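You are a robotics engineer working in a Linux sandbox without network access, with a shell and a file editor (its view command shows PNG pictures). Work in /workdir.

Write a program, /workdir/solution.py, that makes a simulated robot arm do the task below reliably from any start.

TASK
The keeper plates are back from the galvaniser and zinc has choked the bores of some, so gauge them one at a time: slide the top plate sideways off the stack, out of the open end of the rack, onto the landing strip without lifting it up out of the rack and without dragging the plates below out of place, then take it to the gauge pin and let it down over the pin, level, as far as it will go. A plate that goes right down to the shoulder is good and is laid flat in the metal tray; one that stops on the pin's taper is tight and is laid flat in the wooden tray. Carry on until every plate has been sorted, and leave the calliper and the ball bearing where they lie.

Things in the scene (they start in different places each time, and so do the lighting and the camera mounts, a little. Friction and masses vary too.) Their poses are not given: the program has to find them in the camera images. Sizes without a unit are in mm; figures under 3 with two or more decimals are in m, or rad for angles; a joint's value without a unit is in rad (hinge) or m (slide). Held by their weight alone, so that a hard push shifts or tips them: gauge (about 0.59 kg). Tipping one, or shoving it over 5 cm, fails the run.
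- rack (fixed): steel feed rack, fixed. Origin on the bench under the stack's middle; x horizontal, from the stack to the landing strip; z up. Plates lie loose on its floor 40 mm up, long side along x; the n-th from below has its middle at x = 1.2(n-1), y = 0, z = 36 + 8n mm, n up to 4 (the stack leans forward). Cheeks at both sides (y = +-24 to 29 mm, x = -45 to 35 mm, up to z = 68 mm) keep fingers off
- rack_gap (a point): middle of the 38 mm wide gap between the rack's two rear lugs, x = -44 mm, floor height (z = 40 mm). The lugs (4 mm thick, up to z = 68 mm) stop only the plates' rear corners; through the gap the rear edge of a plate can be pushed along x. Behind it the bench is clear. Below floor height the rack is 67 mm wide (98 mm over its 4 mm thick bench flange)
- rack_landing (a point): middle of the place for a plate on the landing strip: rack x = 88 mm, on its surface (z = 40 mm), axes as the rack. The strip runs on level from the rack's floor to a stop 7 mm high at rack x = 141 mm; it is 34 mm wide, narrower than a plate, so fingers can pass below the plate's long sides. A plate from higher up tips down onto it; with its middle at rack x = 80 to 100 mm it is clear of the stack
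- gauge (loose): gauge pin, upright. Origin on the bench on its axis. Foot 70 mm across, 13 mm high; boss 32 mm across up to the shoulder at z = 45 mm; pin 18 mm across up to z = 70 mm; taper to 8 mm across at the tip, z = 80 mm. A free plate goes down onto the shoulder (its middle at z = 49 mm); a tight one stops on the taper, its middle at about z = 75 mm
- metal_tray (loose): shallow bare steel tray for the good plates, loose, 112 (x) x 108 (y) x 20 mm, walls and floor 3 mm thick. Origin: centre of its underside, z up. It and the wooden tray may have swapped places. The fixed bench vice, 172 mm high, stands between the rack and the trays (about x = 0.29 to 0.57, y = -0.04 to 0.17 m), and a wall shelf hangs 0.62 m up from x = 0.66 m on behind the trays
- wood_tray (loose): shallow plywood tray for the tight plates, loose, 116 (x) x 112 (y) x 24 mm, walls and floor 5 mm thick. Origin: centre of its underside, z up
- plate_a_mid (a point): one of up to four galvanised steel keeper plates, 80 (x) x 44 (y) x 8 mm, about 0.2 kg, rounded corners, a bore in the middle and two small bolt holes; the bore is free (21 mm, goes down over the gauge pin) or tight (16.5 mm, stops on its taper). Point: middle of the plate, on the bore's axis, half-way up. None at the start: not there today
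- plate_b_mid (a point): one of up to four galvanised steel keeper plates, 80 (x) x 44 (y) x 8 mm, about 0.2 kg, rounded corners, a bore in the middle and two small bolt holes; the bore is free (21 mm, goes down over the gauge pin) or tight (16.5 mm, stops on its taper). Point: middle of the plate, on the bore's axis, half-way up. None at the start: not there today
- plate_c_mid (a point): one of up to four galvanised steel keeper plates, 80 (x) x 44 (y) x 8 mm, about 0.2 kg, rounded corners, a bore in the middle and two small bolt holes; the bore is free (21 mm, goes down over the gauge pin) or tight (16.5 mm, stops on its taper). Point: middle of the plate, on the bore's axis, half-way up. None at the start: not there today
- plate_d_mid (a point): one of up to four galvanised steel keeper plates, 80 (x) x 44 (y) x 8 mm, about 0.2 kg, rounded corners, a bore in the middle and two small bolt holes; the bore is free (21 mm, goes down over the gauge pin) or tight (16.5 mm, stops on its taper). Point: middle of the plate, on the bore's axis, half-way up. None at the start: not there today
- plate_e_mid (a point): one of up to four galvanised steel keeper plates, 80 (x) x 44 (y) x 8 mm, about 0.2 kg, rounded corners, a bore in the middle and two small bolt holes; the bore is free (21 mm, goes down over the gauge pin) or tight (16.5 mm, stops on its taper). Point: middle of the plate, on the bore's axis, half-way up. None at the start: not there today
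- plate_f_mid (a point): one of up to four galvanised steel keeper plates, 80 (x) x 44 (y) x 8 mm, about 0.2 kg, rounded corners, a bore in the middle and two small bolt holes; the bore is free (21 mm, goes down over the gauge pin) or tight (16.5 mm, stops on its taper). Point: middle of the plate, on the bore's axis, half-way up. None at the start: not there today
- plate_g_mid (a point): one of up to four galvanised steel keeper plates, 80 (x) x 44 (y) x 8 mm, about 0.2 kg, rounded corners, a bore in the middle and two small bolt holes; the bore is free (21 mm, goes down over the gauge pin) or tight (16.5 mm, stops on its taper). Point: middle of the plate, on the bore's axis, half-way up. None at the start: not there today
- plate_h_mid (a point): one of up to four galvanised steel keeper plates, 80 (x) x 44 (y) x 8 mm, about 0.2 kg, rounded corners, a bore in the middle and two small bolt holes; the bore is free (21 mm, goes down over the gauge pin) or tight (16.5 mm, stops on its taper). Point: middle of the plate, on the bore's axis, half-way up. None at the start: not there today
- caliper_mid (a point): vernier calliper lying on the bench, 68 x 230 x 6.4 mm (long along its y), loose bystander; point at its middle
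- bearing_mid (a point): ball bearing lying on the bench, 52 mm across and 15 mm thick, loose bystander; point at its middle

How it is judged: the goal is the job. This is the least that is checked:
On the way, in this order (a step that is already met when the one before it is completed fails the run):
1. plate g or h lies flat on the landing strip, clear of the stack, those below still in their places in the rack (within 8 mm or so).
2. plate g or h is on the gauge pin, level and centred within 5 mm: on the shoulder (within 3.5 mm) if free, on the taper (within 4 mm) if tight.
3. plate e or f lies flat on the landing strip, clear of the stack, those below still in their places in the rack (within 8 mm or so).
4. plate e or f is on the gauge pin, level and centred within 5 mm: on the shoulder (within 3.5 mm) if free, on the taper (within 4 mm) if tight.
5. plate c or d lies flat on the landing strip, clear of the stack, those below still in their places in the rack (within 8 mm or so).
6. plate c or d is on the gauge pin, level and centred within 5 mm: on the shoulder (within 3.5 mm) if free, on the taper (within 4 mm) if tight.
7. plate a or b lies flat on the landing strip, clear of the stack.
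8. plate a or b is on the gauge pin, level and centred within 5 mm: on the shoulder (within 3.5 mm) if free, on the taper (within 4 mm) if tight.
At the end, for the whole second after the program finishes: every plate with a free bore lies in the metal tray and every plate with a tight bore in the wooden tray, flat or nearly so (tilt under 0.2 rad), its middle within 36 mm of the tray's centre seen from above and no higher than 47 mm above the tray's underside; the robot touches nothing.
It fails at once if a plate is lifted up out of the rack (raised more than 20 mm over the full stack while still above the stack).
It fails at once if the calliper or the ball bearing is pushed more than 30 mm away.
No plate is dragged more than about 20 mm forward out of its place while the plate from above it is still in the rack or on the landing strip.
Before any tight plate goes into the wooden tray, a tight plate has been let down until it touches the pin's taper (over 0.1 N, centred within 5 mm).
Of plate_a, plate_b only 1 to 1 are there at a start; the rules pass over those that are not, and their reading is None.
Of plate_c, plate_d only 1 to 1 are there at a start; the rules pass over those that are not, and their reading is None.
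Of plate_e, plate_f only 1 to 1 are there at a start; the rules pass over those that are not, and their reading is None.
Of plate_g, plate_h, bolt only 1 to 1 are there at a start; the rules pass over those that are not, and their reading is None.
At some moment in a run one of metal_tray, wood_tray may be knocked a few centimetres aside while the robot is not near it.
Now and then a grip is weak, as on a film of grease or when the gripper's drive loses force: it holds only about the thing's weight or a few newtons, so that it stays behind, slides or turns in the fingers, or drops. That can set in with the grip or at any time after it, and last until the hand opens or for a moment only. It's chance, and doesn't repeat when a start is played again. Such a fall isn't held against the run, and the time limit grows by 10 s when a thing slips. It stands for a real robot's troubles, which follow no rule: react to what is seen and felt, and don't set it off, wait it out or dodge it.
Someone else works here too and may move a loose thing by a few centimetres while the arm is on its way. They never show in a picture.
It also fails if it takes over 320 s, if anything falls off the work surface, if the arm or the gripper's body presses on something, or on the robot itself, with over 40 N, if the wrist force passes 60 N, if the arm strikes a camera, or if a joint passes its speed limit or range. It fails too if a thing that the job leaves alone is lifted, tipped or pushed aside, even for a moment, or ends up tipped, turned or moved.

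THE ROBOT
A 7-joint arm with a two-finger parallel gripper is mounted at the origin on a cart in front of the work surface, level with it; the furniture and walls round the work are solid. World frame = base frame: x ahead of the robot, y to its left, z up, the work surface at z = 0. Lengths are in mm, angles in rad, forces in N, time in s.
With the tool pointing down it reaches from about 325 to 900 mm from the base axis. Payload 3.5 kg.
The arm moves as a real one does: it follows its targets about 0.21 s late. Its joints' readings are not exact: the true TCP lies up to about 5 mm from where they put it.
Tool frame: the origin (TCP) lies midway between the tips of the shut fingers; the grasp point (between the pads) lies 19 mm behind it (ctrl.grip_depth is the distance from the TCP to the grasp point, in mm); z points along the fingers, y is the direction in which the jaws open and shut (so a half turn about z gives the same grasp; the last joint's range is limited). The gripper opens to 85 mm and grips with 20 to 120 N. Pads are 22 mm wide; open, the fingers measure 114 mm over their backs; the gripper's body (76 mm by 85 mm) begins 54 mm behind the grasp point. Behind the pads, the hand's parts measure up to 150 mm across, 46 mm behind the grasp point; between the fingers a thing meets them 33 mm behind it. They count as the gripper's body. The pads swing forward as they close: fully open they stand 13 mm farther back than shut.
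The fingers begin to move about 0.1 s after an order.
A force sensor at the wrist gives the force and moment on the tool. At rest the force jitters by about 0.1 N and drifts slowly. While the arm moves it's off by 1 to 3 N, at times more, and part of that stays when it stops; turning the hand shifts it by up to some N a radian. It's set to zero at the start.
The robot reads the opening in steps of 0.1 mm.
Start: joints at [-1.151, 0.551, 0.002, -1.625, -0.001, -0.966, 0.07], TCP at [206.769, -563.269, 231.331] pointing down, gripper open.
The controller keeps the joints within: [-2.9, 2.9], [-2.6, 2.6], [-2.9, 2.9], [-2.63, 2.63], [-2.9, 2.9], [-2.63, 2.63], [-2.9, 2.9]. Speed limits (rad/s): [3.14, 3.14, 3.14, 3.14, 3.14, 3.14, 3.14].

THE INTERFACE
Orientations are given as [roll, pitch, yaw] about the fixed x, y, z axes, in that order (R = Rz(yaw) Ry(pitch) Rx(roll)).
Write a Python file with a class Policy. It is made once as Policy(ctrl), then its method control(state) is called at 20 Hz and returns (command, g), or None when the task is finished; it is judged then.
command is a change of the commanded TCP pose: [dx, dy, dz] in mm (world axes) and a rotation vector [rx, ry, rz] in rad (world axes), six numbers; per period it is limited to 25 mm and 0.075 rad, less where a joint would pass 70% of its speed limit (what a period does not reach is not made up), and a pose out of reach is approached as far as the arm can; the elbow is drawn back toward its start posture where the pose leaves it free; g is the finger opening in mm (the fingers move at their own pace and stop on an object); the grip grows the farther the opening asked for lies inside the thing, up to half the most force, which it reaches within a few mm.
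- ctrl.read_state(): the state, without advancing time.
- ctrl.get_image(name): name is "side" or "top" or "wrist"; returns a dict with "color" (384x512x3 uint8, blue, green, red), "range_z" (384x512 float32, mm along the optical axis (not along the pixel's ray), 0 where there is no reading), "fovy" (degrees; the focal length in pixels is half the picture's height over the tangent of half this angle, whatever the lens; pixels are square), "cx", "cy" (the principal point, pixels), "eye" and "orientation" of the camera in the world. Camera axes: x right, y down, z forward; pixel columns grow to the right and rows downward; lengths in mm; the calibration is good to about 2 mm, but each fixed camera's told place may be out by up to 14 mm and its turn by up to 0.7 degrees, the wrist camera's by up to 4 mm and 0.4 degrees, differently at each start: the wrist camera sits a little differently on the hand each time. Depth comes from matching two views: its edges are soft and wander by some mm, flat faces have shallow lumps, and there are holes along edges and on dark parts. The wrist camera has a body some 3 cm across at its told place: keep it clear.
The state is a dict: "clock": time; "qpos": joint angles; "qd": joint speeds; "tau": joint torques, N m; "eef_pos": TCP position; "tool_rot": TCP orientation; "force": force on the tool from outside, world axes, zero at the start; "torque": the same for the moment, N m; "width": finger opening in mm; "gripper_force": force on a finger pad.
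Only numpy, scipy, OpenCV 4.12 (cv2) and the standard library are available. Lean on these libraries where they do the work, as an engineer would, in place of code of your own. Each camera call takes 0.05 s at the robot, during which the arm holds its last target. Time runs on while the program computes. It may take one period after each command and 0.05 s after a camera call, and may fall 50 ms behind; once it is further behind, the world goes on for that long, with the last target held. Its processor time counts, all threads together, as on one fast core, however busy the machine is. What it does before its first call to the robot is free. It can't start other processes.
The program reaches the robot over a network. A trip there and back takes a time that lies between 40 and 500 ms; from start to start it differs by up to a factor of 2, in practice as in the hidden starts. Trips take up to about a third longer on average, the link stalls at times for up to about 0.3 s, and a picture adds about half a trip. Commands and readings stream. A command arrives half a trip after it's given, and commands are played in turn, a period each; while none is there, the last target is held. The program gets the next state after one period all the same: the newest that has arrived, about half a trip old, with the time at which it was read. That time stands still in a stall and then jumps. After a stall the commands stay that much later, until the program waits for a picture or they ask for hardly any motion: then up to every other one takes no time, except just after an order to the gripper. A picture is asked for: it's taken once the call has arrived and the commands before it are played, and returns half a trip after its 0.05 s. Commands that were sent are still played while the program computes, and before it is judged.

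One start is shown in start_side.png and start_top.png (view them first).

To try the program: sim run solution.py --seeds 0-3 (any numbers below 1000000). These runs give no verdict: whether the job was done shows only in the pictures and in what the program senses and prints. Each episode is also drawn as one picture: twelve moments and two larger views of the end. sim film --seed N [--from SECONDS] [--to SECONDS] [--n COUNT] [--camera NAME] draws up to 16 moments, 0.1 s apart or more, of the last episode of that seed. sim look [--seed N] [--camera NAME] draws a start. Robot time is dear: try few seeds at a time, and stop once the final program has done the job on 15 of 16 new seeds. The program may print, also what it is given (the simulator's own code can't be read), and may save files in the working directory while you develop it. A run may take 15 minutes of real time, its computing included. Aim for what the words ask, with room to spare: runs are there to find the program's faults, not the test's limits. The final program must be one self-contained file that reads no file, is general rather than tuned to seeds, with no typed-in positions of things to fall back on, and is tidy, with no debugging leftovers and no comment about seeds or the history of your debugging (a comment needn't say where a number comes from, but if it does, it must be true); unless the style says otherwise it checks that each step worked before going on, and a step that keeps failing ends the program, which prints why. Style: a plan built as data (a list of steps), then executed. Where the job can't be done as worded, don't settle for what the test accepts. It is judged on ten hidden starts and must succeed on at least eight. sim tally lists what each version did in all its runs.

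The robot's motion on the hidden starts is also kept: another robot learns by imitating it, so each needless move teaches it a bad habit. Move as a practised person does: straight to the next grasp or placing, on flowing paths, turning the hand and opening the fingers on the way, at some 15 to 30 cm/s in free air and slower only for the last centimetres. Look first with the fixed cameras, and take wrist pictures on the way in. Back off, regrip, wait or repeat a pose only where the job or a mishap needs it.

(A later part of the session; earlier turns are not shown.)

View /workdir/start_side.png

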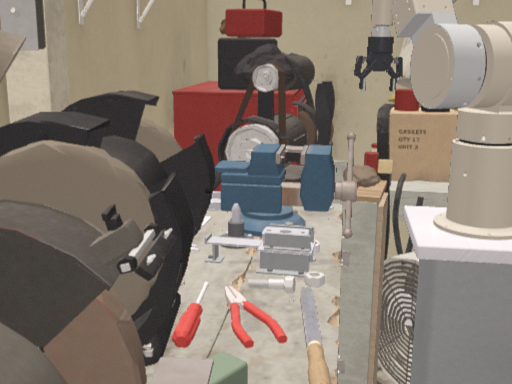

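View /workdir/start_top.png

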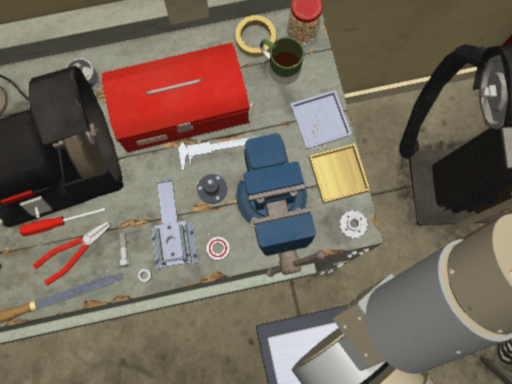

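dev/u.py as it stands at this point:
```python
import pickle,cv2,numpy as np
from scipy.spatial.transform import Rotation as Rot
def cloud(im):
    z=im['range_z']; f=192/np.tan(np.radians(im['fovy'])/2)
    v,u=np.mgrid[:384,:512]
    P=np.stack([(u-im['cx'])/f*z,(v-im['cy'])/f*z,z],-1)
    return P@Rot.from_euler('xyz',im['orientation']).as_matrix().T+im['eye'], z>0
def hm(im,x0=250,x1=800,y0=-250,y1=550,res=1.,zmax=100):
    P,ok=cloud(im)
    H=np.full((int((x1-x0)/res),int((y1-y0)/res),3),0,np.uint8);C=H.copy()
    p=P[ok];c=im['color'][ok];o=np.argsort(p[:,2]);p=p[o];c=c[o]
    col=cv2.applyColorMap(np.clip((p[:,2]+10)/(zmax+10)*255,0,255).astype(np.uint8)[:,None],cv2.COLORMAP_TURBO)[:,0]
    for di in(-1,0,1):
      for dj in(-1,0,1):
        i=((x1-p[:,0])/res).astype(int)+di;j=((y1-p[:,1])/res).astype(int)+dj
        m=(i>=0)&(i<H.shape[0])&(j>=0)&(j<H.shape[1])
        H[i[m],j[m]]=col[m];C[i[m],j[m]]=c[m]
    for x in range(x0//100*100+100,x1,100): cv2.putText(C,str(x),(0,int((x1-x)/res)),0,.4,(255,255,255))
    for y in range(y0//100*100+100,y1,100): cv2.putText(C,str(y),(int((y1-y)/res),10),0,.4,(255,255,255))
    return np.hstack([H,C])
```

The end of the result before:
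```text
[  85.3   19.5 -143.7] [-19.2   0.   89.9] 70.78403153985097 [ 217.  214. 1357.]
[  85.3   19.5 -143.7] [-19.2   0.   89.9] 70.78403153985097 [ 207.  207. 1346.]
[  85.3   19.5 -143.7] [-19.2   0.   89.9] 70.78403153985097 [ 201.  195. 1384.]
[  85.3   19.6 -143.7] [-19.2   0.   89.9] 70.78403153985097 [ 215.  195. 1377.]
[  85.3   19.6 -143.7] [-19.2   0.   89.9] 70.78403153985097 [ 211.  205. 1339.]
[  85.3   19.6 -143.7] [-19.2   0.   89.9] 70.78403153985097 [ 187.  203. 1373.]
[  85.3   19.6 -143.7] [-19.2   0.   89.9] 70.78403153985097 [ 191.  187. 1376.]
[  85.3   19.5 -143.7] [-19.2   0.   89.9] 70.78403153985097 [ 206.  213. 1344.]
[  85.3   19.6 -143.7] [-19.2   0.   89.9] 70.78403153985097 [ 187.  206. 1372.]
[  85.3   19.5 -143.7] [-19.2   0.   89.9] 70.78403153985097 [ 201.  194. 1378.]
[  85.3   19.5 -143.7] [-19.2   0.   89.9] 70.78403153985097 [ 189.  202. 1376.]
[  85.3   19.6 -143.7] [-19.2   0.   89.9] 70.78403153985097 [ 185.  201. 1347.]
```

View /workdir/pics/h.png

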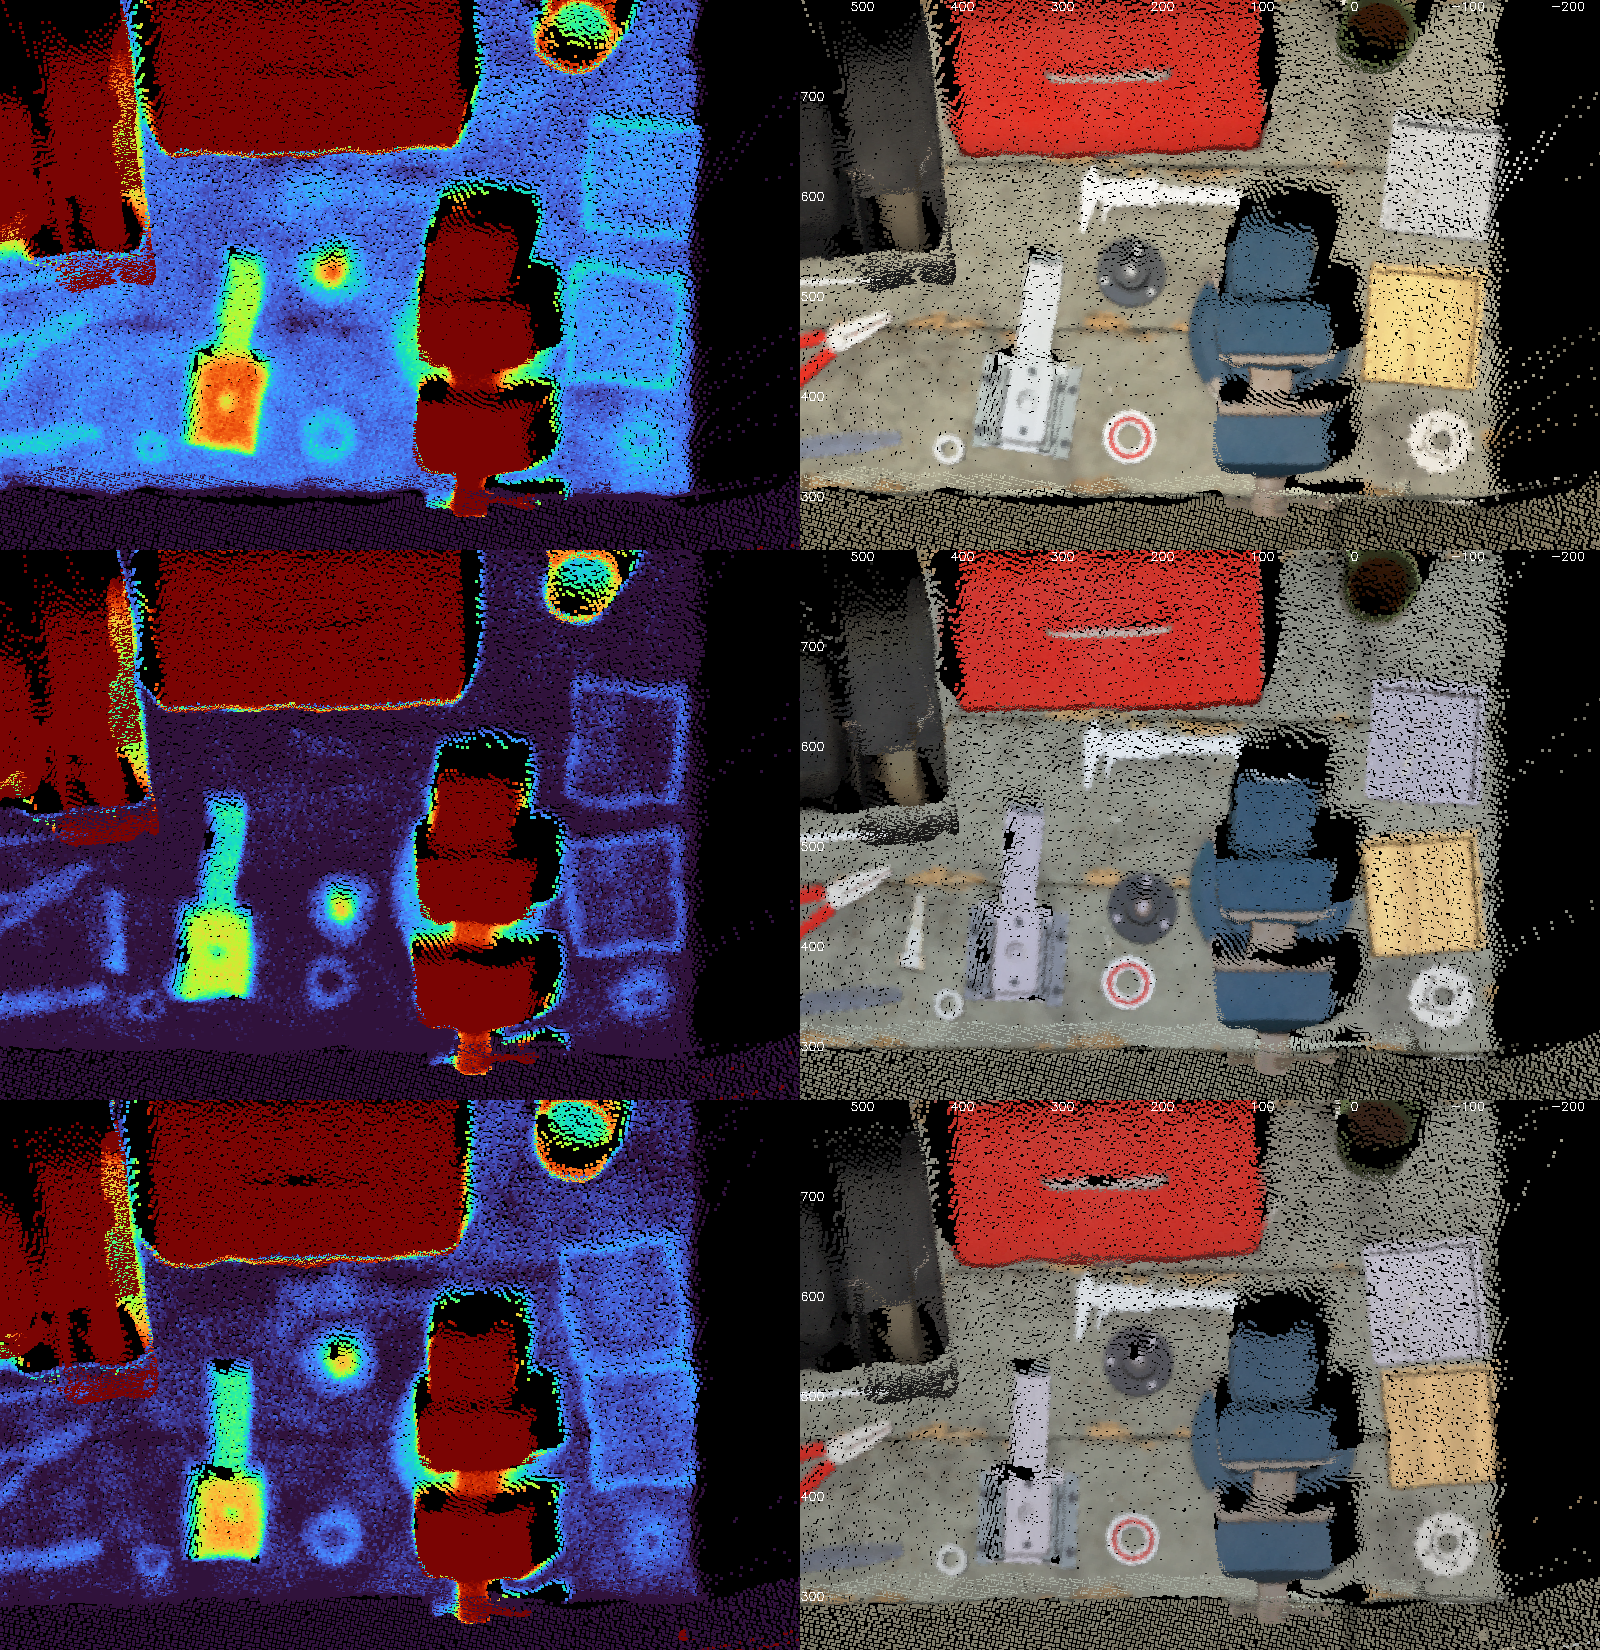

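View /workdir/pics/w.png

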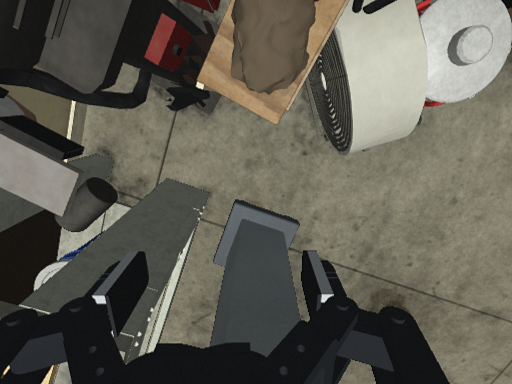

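```bash
cd /workdir; cat > dev/base.py <<'E'
import numpy as np, pickle, os, time
from scipy.spatial.transform import Rotation as Rot
class Base:
    def __init__(s, ctrl):
        s.c=ctrl; s.gen=None; s.log=[]; s.pics=[]; s.g=85.
    def control(s, st):
        s.st=st
        if s.gen is None:
            s.p=np.r_[st['eef_pos'],st['tool_rot'][2]]; s.R=Rot.from_euler('xyz',st['tool_rot']); s.gen=s.run()
        t=next(s.gen,None)
        if t is None:
            pickle.dump((s.log,s.pics),open(s.out,'wb')); return None
        R=Rot.from_euler('xyz',[np.pi,0,t[3]])
        c=np.r_[t[:3]-s.p[:3],(R*s.R.inv()).as_rotvec()]; s.p=np.array(t); s.R=R
        s.log.append((st,s.p.copy(),s.g))
        return c,s.g
    def go(s,*w,v=250):
        P=[s.p]
        for q in w:
            q=np.array(q,float); n=int(np.ceil(max(np.linalg.norm(q[:3]-P[-1][:3])/v,abs(q[3]-P[-1][3])/1.1,.05)/.05))
            P+=list(np.linspace(P[-1],q,n+1)[1:])
        k=np.hanning(11)[1:-1];k/=k.sum();P=np.array([P[0]]*7+P+[P[-1]]*8)
        for i in range(len(P)-8): yield k@P[i:i+9]
    def wait(s,t):
        for _ in range(int(t/.05)): yield s.p
    def pic(s,n='wrist'):
        im=s.c.get_image(n); im['st']=s.c.read_state(); im['cmd']=s.p.copy(); im['name']=n; s.pics.append(im)
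E
cat dev/base.py > dev/e1.py; cat >> dev/e1.py <<'E'
class Policy(Base):
    out='/workdir/data/e1.pkl'
    def run(s):
        yield from s.go((420,-250,260,-.6),(500,-70,240,0)); s.pic(); yield from s.wait(.8); s.pic()
        yield from s.go((440,80,260,0)); yield from s.wait(.5); s.pic()
        yield from s.go((440,230,220,0)); yield from s.wait(.5); s.pic()
        s.g=44
        yield from s.go((470,230,120,0)); yield from s.wait(.5); s.pic()
        s.g=0
        yield from s.go((360,330,170,-.12)); s.pic(); yield from s.wait(.8); s.pic()
        yield from s.go((345,335,110,-.12)); yield from s.wait(.8); s.pic(); s.pic('side')
        yield from s.go((370,333,88,-.12)); yield from s.wait(.8); s.pic()
        f0=s.st['force'][2]
        while s.st['force'][2]-f0<6 and s.p[2]>60: yield s.p-[0,0,.15,0]
        yield from s.wait(1); s.pic(); s.pic('side')
        for i in range(30): yield s.p+[0,0,.15,0]
        yield from s.go((370,333,100,-.12)); s.g=70
        yield from s.go((460,322,100,-.12)); yield from s.wait(.8); s.pic()
E
sim run dev/e1.py --seeds 0; python3 - <<'E'
import sys;sys.path.insert(0,'dev')
from u import *
np.set_printoptions(precision=2,suppress=True,linewidth=200)
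log,pics=pickle.load(open('data/e1.pkl','rb'))
for i,(st,p,g) in enumerate(log):
    if i%6==0 or (p[2]<76 and i%2==0): print(i,round(st['clock'],2),p,st['eef_pos']-p[:3],st['force'],round(st['width'],1))
ims=[p['color'] for p in pics]; print(len(ims)); ims+= [ims[0]*0]*(15-len(ims))
cv2.imwrite('pics/a.png',np.vstack([np.hstack(ims[i*3:i*3+3]) for i in range(5)]))
for p in pics: print(p['eye'],p['st']['eef_pos'],p['st']['clock'],p['st']['tool_rot'])
E
```

View /workdir/pics/a.png

```text
seed 0: ran (27.78 s)
  peaks (forces smoothed over 0.04 s; joint_speed as a share of its limit): {'wrist_N': 18.9, 'joint_speed': 0.17}
seed 0 drawn, picture: /workdir/pics/film_13_0.png
1 run
0 0.0 [ 208.02 -562.73  231.12   -1.22] [-0.13 -0.19 -0.02] [0. 0. 0.] 85.4
6 0.25 [ 228.54 -532.45  233.92   -1.16] [-20.46 -30.41  -2.71] [-0.13 -0.22 -0.13] 85.0
12 0.56 [ 269.47 -472.07  239.49   -1.04] [-48.64 -69.81  -5.92] [-1.34  0.05 -0.9 ] 85.0
18 0.86 [ 310.52 -411.51  245.09   -0.92] [-51.5  -75.93  -5.63] [ 0.38 -1.58 -0.27] 85.0
24 1.16 [ 351.58 -350.94  250.68   -0.8 ] [-51.67 -76.23  -5.24] [ 0.04  0.2  -0.01] 85.0
30 1.46 [ 392.63 -290.38  256.27   -0.68] [-51.89 -76.3   -5.05] [-0.26 -0.32 -0.9 ] 85.0
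36 1.76 [ 429.8  -227.38  257.27   -0.52] [-47.74 -79.12  -0.34] [-0.78  0.65 -1.21] 85.0
42 2.05 [ 460.  -160.   250.    -0.3] [-40.53 -86.11   9.81] [0.96 0.04 0.2 ] 85.0
48 2.36 [489.46 -93.71 242.63  -0.08] [-37.93 -84.    11.64] [-1.47  0.21 -0.72] 85.0
54 2.66 [500. -70. 240.   0.] [-19.6  -40.79   6.9 ] [-0.93  0.15 -0.42] 85.0
60 3.18 [500. -70. 240.   0.] [-1.49 -1.47  0.53] [-0.67 -0.51 -0.54] 85.0
66 3.48 [500. -70. 240.   0.] [-1.   -0.66  0.26] [-1.09 -0.19 -0.09] 85.0
72 3.98 [499.54 -68.85 240.15   0.  ] [-0.58 -1.47  0.04] [-1.07 -0.34 -0.21] 85.0
78 4.28 [482.86 -27.14 245.71   0.  ] [ 15.44 -42.08  -5.42] [-0.8  -0.86 -0.09] 85.0
84 4.58 [457.14  37.14 254.29   0.  ] [ 27.46 -71.17  -9.34] [-0.71 -0.35 -0.88] 85.0
90 4.88 [440.46  78.85 259.85   0.  ] [ 20.14 -50.43  -5.89] [-0.95 -0.96 -0.36] 85.0
96 5.17 [440.  80. 260.   0.] [ 2.25 -6.13  0.4 ] [-1.72 -0.78 -0.24] 85.0
102 5.47 [440.  80. 260.   0.] [-1.27 -1.27  0.13] [-0.94 -0.32 -0.1 ] 85.0
108 5.97 [440.   104.31 253.52   0.  ] [ -1.15 -24.64   6.66] [-0.76 -0.52 -0.06] 85.0
114 6.28 [440.   172.31 235.38   0.  ] [ -1.03 -72.85  19.59] [-1.75 -0.81  0.06] 85.0
120 6.57 [440.   226.23 221.     0.  ] [ -1.01 -66.28  17.5 ] [-2.09 -1.46 -0.52] 85.0
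126 6.88 [440. 230. 220.   0.] [ -1.69 -11.34   2.16] [-0.66  0.42  0.4 ] 85.0
132 7.17 [440. 230. 220.   0.] [-0.96 -1.5   0.63] [-1.24  0.02 -0.08] 85.0
138 7.67 [444.42 230.   205.26   0.  ] [-5.39 -0.34 14.98] [-0.62 -0.22 -0.69] 84.5
144 7.97 [462.98 230.   143.41   0.  ] [-18.85   0.74  65.53] [-1.07 -0.35  1.09] 44.4
150 8.27 [470. 230. 120.   0.] [-11.04   0.73  31.94] [-0.5  -0.15 -0.67] 44.0
156 8.57 [470. 230. 120.   0.] [-2.91 -0.54  1.73] [-0.82 -0.13 -0.6 ] 44.0
162 9.05 [469.09 230.83 120.41  -0.  ] [-0.05 -1.12  0.1 ] [-1.3  -0.56 -0.15] 44.0
168 9.36 [436.15 260.77 135.38  -0.04] [ 32.05 -30.29 -14.9 ] [-0.4  -0.34 -0.32] 20.7
174 9.66 [385.55 306.78 158.39  -0.09] [ 55.54 -50.82 -25.41] [-0.4  -1.14  0.47] 0.0
180 9.96 [360.16 329.85 169.93  -0.12] [ 35.94 -32.41 -16.  ] [-2.01 -0.26 -1.01] 0.0
186 10.46 [360.   330.   170.    -0.12] [-0.51 -1.24 -0.15] [-0.78 -0.05 -0.2 ] 0.0
192 10.77 [360.   330.   170.    -0.12] [-0.88 -0.74  0.1 ] [-0.95 -0.07  0.13] 0.0
198 11.07 [359.94 330.02 169.77  -0.12] [-1.01 -0.41  0.5 ] [-0.75  0.02 -0.17] 0.0
204 11.55 [351.26 332.91 135.06  -0.12] [ 7.56 -3.19 35.18] [-0.97 -0.14  0.01] 0.0
210 11.85 [345.   335.   110.    -0.12] [ 8.09 -3.36 33.41] [-1.21 -1.08  0.56] 0.0
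216 12.15 [345.   335.   110.    -0.12] [-0.5  -1.2   2.28] [-0.4  -0.26 -0.52] 0.0
222 12.46 [345.   335.   110.    -0.12] [-0.83  0.04  0.91] [-1.28  0.17  0.  ] 0.0
228 13.14 [345.89 334.93 109.21  -0.12] [-2.2  -0.4   0.92] [-0.48 -0.08  0.1 ] 0.0
234 13.44 [367.28 333.22  90.39  -0.12] [-22.91   1.61  19.09] [-1.81  0.64  0.34] 0.0
240 13.74 [370.   333.    88.    -0.12] [-7.93 -0.28  5.45] [-0.84 -0.04 -0.13] 0.0
246 14.04 [370.   333.    88.    -0.12] [-1.52 -0.36  0.68] [-1.24  0.35  0.02] 0.0
252 14.34 [370.   333.    88.    -0.12] [-1.21 -0.05  0.39] [-1.34 -0.02 -0.01] 0.0
258 14.84 [370.   333.    87.25  -0.12] [-0.95 -0.39  0.95] [-1.17 -0.17 -0.2 ] 0.0
264 15.14 [370.   333.    86.35  -0.12] [-1.05 -0.43  1.25] [-1.45 -0.05 -0.11] 0.0
270 15.44 [370.   333.    85.45  -0.12] [-1.04 -0.27  1.29] [-1.18 -0.37 -0.06] 0.0
276 15.74 [370.   333.    84.55  -0.12] [-0.97 -0.18  1.33] [-0.57 -0.26 -0.11] 0.0
282 16.03 [370.   333.    83.65  -0.12] [-0.89 -0.1   1.39] [-0.8  -0.07 -0.04] 0.0
288 16.34 [370.   333.    82.75  -0.12] [-1.06 -0.28  1.3 ] [-1.01 -0.2  -0.05] 0.0
294 16.63 [370.   333.    81.85  -0.12] [-1.11 -0.34  1.32] [-0.95  0.   -0.12] 0.0
300 16.94 [370.   333.    80.95  -0.12] [-1.11 -0.34  1.4 ] [-0.94 -0.24 -0.33] 0.0
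306 17.24 [370.   333.    80.05  -0.12] [-1.12 -0.35  1.4 ] [-0.83 -0.19 -0.02] 0.0
312 17.54 [370.   333.    79.15  -0.12] [-1.12 -0.34  1.4 ] [-0.93 -0.55 -0.27] 0.0
318 17.84 [370.   333.    78.25  -0.12] [-1.12 -0.34  1.4 ] [-1.18 -0.07 -0.32] 0.0
324 18.13 [370.   333.    77.35  -0.12] [-1.12 -0.34  1.43] [-0.96 -0.12 -0.06] 0.0
330 18.44 [370.   333.    76.45  -0.12] [-1.12 -0.34  1.4 ] [-0.91 -0.36 -0.09] 0.0
334 18.64 [370.   333.    75.85  -0.12] [-1.12 -0.35  1.4 ] [-1.06 -0.31  0.01] 0.0
336 18.73 [370.   333.    75.55  -0.12] [-1.12 -0.34  1.43] [-0.94 -0.15 -0.03] 0.0
338 18.84 [370.   333.    75.25  -0.12] [-1.12 -0.34  1.4 ] [-1.11 -0.14 -0.28] 0.0
340 18.94 [370.   333.    74.95  -0.12] [-1.12 -0.34  1.4 ] [-0.63 -0.5  -0.04] 0.0
342 19.04 [370.   333.    74.65  -0.12] [-1.12 -0.34  1.4 ] [-0.8  -0.57 -0.2 ] 0.0
344 19.14 [370.   333.    74.35  -0.12] [-1.12 -0.34  1.4 ] [-0.82 -0.49 -0.1 ] 0.0
346 19.24 [370.   333.    74.05  -0.12] [-1.13 -0.34  1.4 ] [-0.95 -0.09 -0.04] 0.0
348 19.34 [370.   333.    73.75  -0.12] [-1.12 -0.34  1.41] [-0.89 -0.24 -0.46] 0.0
350 19.44 [370.   333.    73.45  -0.12] [-1.13 -0.34  1.4 ] [-0.89 -0.16 -0.36] 0.0
352 19.54 [370.   333.    73.15  -0.12] [-1.13 -0.33  1.4 ] [-0.7  -0.28 -0.1 ] 0.0
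354 19.64 [370.   333.    72.85  -0.12] [-1.13 -0.33  1.4 ] [-0.7   0.25  0.07] 0.0
356 19.74 [370.   333.    72.55  -0.12] [-1.13 -0.34  1.4 ] [-0.87 -0.08  0.12] 0.0
358 19.84 [370.   333.    72.25  -0.12] [-1.14 -0.34  1.4 ] [-0.75 -0.03 -0.08] 0.0
360 19.94 [370.   333.    71.95  -0.12] [-1.13 -0.33  1.41] [-0.8  -0.03  0.05] 0.0
362 20.03 [370.   333.    71.65  -0.12] [-1.14 -0.34  1.43] [-0.73 -0.04  0.08] 0.0
364 20.14 [370.   333.    71.35  -0.12] [-1.14 -0.33  1.41] [-0.82 -0.07  0.18] 0.0
366 20.24 [370.   333.    71.05  -0.12] [-1.14 -0.33  1.41] [-0.88  0.03  0.12] 0.0
368 20.34 [370.   333.    70.75  -0.12] [-1.14 -0.33  1.42] [-0.68 -0.2   0.09] 0.0
370 20.44 [370.   333.    70.45  -0.12] [-1.14 -0.34  1.41] [-0.57 -0.01  0.03] 0.0
372 20.54 [370.   333.    70.15  -0.12] [-1.13 -0.34  1.42] [-0.54 -0.23  0.08] 0.0
374 20.64 [370.   333.    69.85  -0.12] [-1.14 -0.34  1.42] [-0.39 -0.39 -0.15] 0.0
376 20.73 [370.   333.    69.55  -0.12] [-1.14 -0.34  1.45] [-0.62  0.09 -0.17] 0.0
378 20.84 [370.   333.    69.25  -0.12] [-1.14 -0.35  1.43] [-0.57 -0.22  0.16] 0.0
380 20.94 [370.   333.    68.95  -0.12] [-1.13 -0.35  1.43] [-0.83 -0.31 -0.17] 0.0
382 21.04 [370.   333.    68.65  -0.12] [-1.14 -0.36  1.44] [-0.88 -0.13 -0.01] 0.0
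384 21.13 [370.   333.    68.35  -0.12] [-1.13 -0.37  1.47] [-0.89  0.04  1.49] 0.0
386 21.24 [370.   333.    68.2   -0.12] [-1.13 -0.35  1.58] [-2.06 -0.33  6.15] 0.0
388 21.33 [370.   333.    68.2   -0.12] [-1.12 -0.35  1.56] [-2.74 -0.31  9.71] 0.0
390 21.44 [370.   333.    68.2   -0.12] [-1.12 -0.35  1.53] [-3.78 -0.38 13.82] 0.0
392 21.54 [370.   333.    68.2   -0.12] [-1.11 -0.35  1.51] [-4.3  -0.6  16.56] 0.0
394 21.64 [370.   333.    68.2   -0.12] [-1.11 -0.34  1.5 ] [-4.46 -0.61 17.41] 0.0
396 21.74 [370.   333.    68.2   -0.12] [-1.11 -0.33  1.5 ] [-4.52 -0.85 17.8 ] 0.0
398 21.84 [370.   333.    68.2   -0.12] [-1.11 -0.34  1.5 ] [-4.35 -0.74 18.01] 0.0
400 21.94 [370.   333.    68.2   -0.12] [-1.11 -0.33  1.5 ] [-4.41 -0.74 18.12] 0.0
402 22.04 [370.   333.    68.2   -0.12] [-1.12 -0.33  1.5 ] [-4.36 -0.82 18.19] 0.0
404 22.14 [370.   333.    68.2   -0.12] [-1.12 -0.33  1.49] [-4.22 -0.81 18.46] 0.0
406 22.24 [370.   333.    68.35  -0.12] [-1.11 -0.34  1.34] [-4.31 -0.81 18.37] 0.0
408 22.71 [370.   333.    68.65  -0.12] [-1.12 -0.33  1.04] [-4.02 -0.86 18.69] 0.0
410 22.81 [370.   333.    68.95  -0.12] [-1.12 -0.33  0.74] [-4.35 -0.99 18.71] 0.0
412 22.91 [370.   333.    69.25  -0.12] [-1.12 -0.33  0.44] [-4.28 -0.81 18.62] 0.0
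414 23.01 [370.   333.    69.55  -0.12] [-1.12 -0.33  0.14] [-4.24 -0.82 18.72] 0.0
416 23.11 [370.   333.    69.85  -0.12] [-1.12 -0.33 -0.16] [-4.17 -0.95 18.67] 0.0
418 23.2 [370.   333.    70.15  -0.12] [-1.12 -0.34 -0.44] [-3.72 -0.82 16.15] 0.0
420 23.31 [370.   333.    70.45  -0.12] [-1.13 -0.34 -0.71] [-2.74 -0.58 12.32] 0.0
422 23.4 [370.   333.    70.75  -0.12] [-1.13 -0.35 -0.99] [-2.09 -0.44  9.15] 0.0
424 23.51 [370.   333.    71.05  -0.12] [-1.14 -0.36 -1.26] [-1.39 -0.08  5.54] 0.0
426 23.61 [370.   333.    71.35  -0.12] [-1.15 -0.37 -1.53] [-0.52  0.21  1.66] 0.0
428 23.7 [370.   333.    71.65  -0.12] [-1.58 -0.81 -1.73] [-1.55 -0.23  0.18] 0.0
430 23.81 [370.   333.    71.95  -0.12] [-1.34 -0.92 -1.42] [-0.81 -0.08 -0.1 ] 0.0
432 23.91 [370.   333.    72.25  -0.12] [-1.19 -0.71 -1.14] [-0.73 -0.24 -0.2 ] 0.0
434 24.01 [370.   333.    72.55  -0.12] [-1.17 -0.52 -0.99] [-1.15 -0.09 -0.28] 0.0
436 24.06 [370.   333.    72.87  -0.12] [-1.17 -0.47 -1.12] [-0.89 -0.08 -0.71] 0.0
438 24.06 [370.   333.    75.67  -0.12] [-1.17 -0.47 -3.92] [-0.89 -0.08 -0.71] 0.0
444 24.51 [370.   333.    99.02  -0.12] [ -1.21  -0.34 -26.27] [-0.73 -0.5  -0.18] 0.0
450 24.81 [378.17 332.   100.    -0.12] [ -9.72   0.3  -18.41] [-1.66  0.15 -0.62] 0.0
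456 25.1 [436.29 324.9  100.    -0.12] [-67.03   8.24  -0.72] [-1.12 -0.07 -0.23] 5.9
462 25.41 [460.   322.   100.    -0.12] [-71.58   8.6    0.59] [-1.95  1.09 -0.17] 51.9
468 25.71 [460.   322.   100.    -0.12] [-16.69   0.82  -0.6 ] [-0.99  0.    0.19] 70.0
474 26.01 [460.   322.   100.    -0.12] [-2.6  -0.22  0.17] [-1.03 -0.28  0.43] 70.0
13
[ 577.19 -104.47  387.47] [496.8  -74.14 241.78] 2.9333 [ 3.14 -0.   -0.02]
[584.15 -89.77 383.98] [498.96 -70.32 240.2 ] 3.925 [ 3.14 -0.   -0.  ]
[524.06  59.6  403.83] [438.85  79.3  260.12] 5.725 [ 3.14  0.   -0.  ]
[524.21 209.66 364.27] [439.09 229.39 220.35] 7.4667 [ 3.14 -0.   -0.  ]
[554.18 210.06 264.73] [469.05 229.67 120.6 ] 9.0083 [ 3.14 -0.   -0.  ]
[449.91 294.71 310.77] [361.83 327.43 169.17] 10.2667 [-3.14 -0.   -0.11]
[441.15 300.11 314.09] [358.92 329.68 170.37] 11.25 [ 3.14 -0.   -0.12]
[425.96 305.41 253.93] [343.68 334.71 110.17] 12.9083 [ 3.14  0.   -0.12]
[ 276.89 1396.58  380.68] [343.69 334.55 110.14] 13.0917 [ 3.14  0.   -0.12]
[451.02 303.64 231.9 ] [368.82 332.92  88.16] 14.6417 [ 3.14  0.   -0.12]
[451.15 303.17 213.44] [368.88 332.66  69.69] 22.4333 [ 3.14 -0.   -0.12]
[ 276.89 1396.58  380.68] [368.88 332.67  69.69] 22.6 [ 3.14 -0.   -0.12]
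[540.85 292.44 244.14] [458.69 321.78 100.35] 26.4417 [ 3.14 -0.   -0.12]
```

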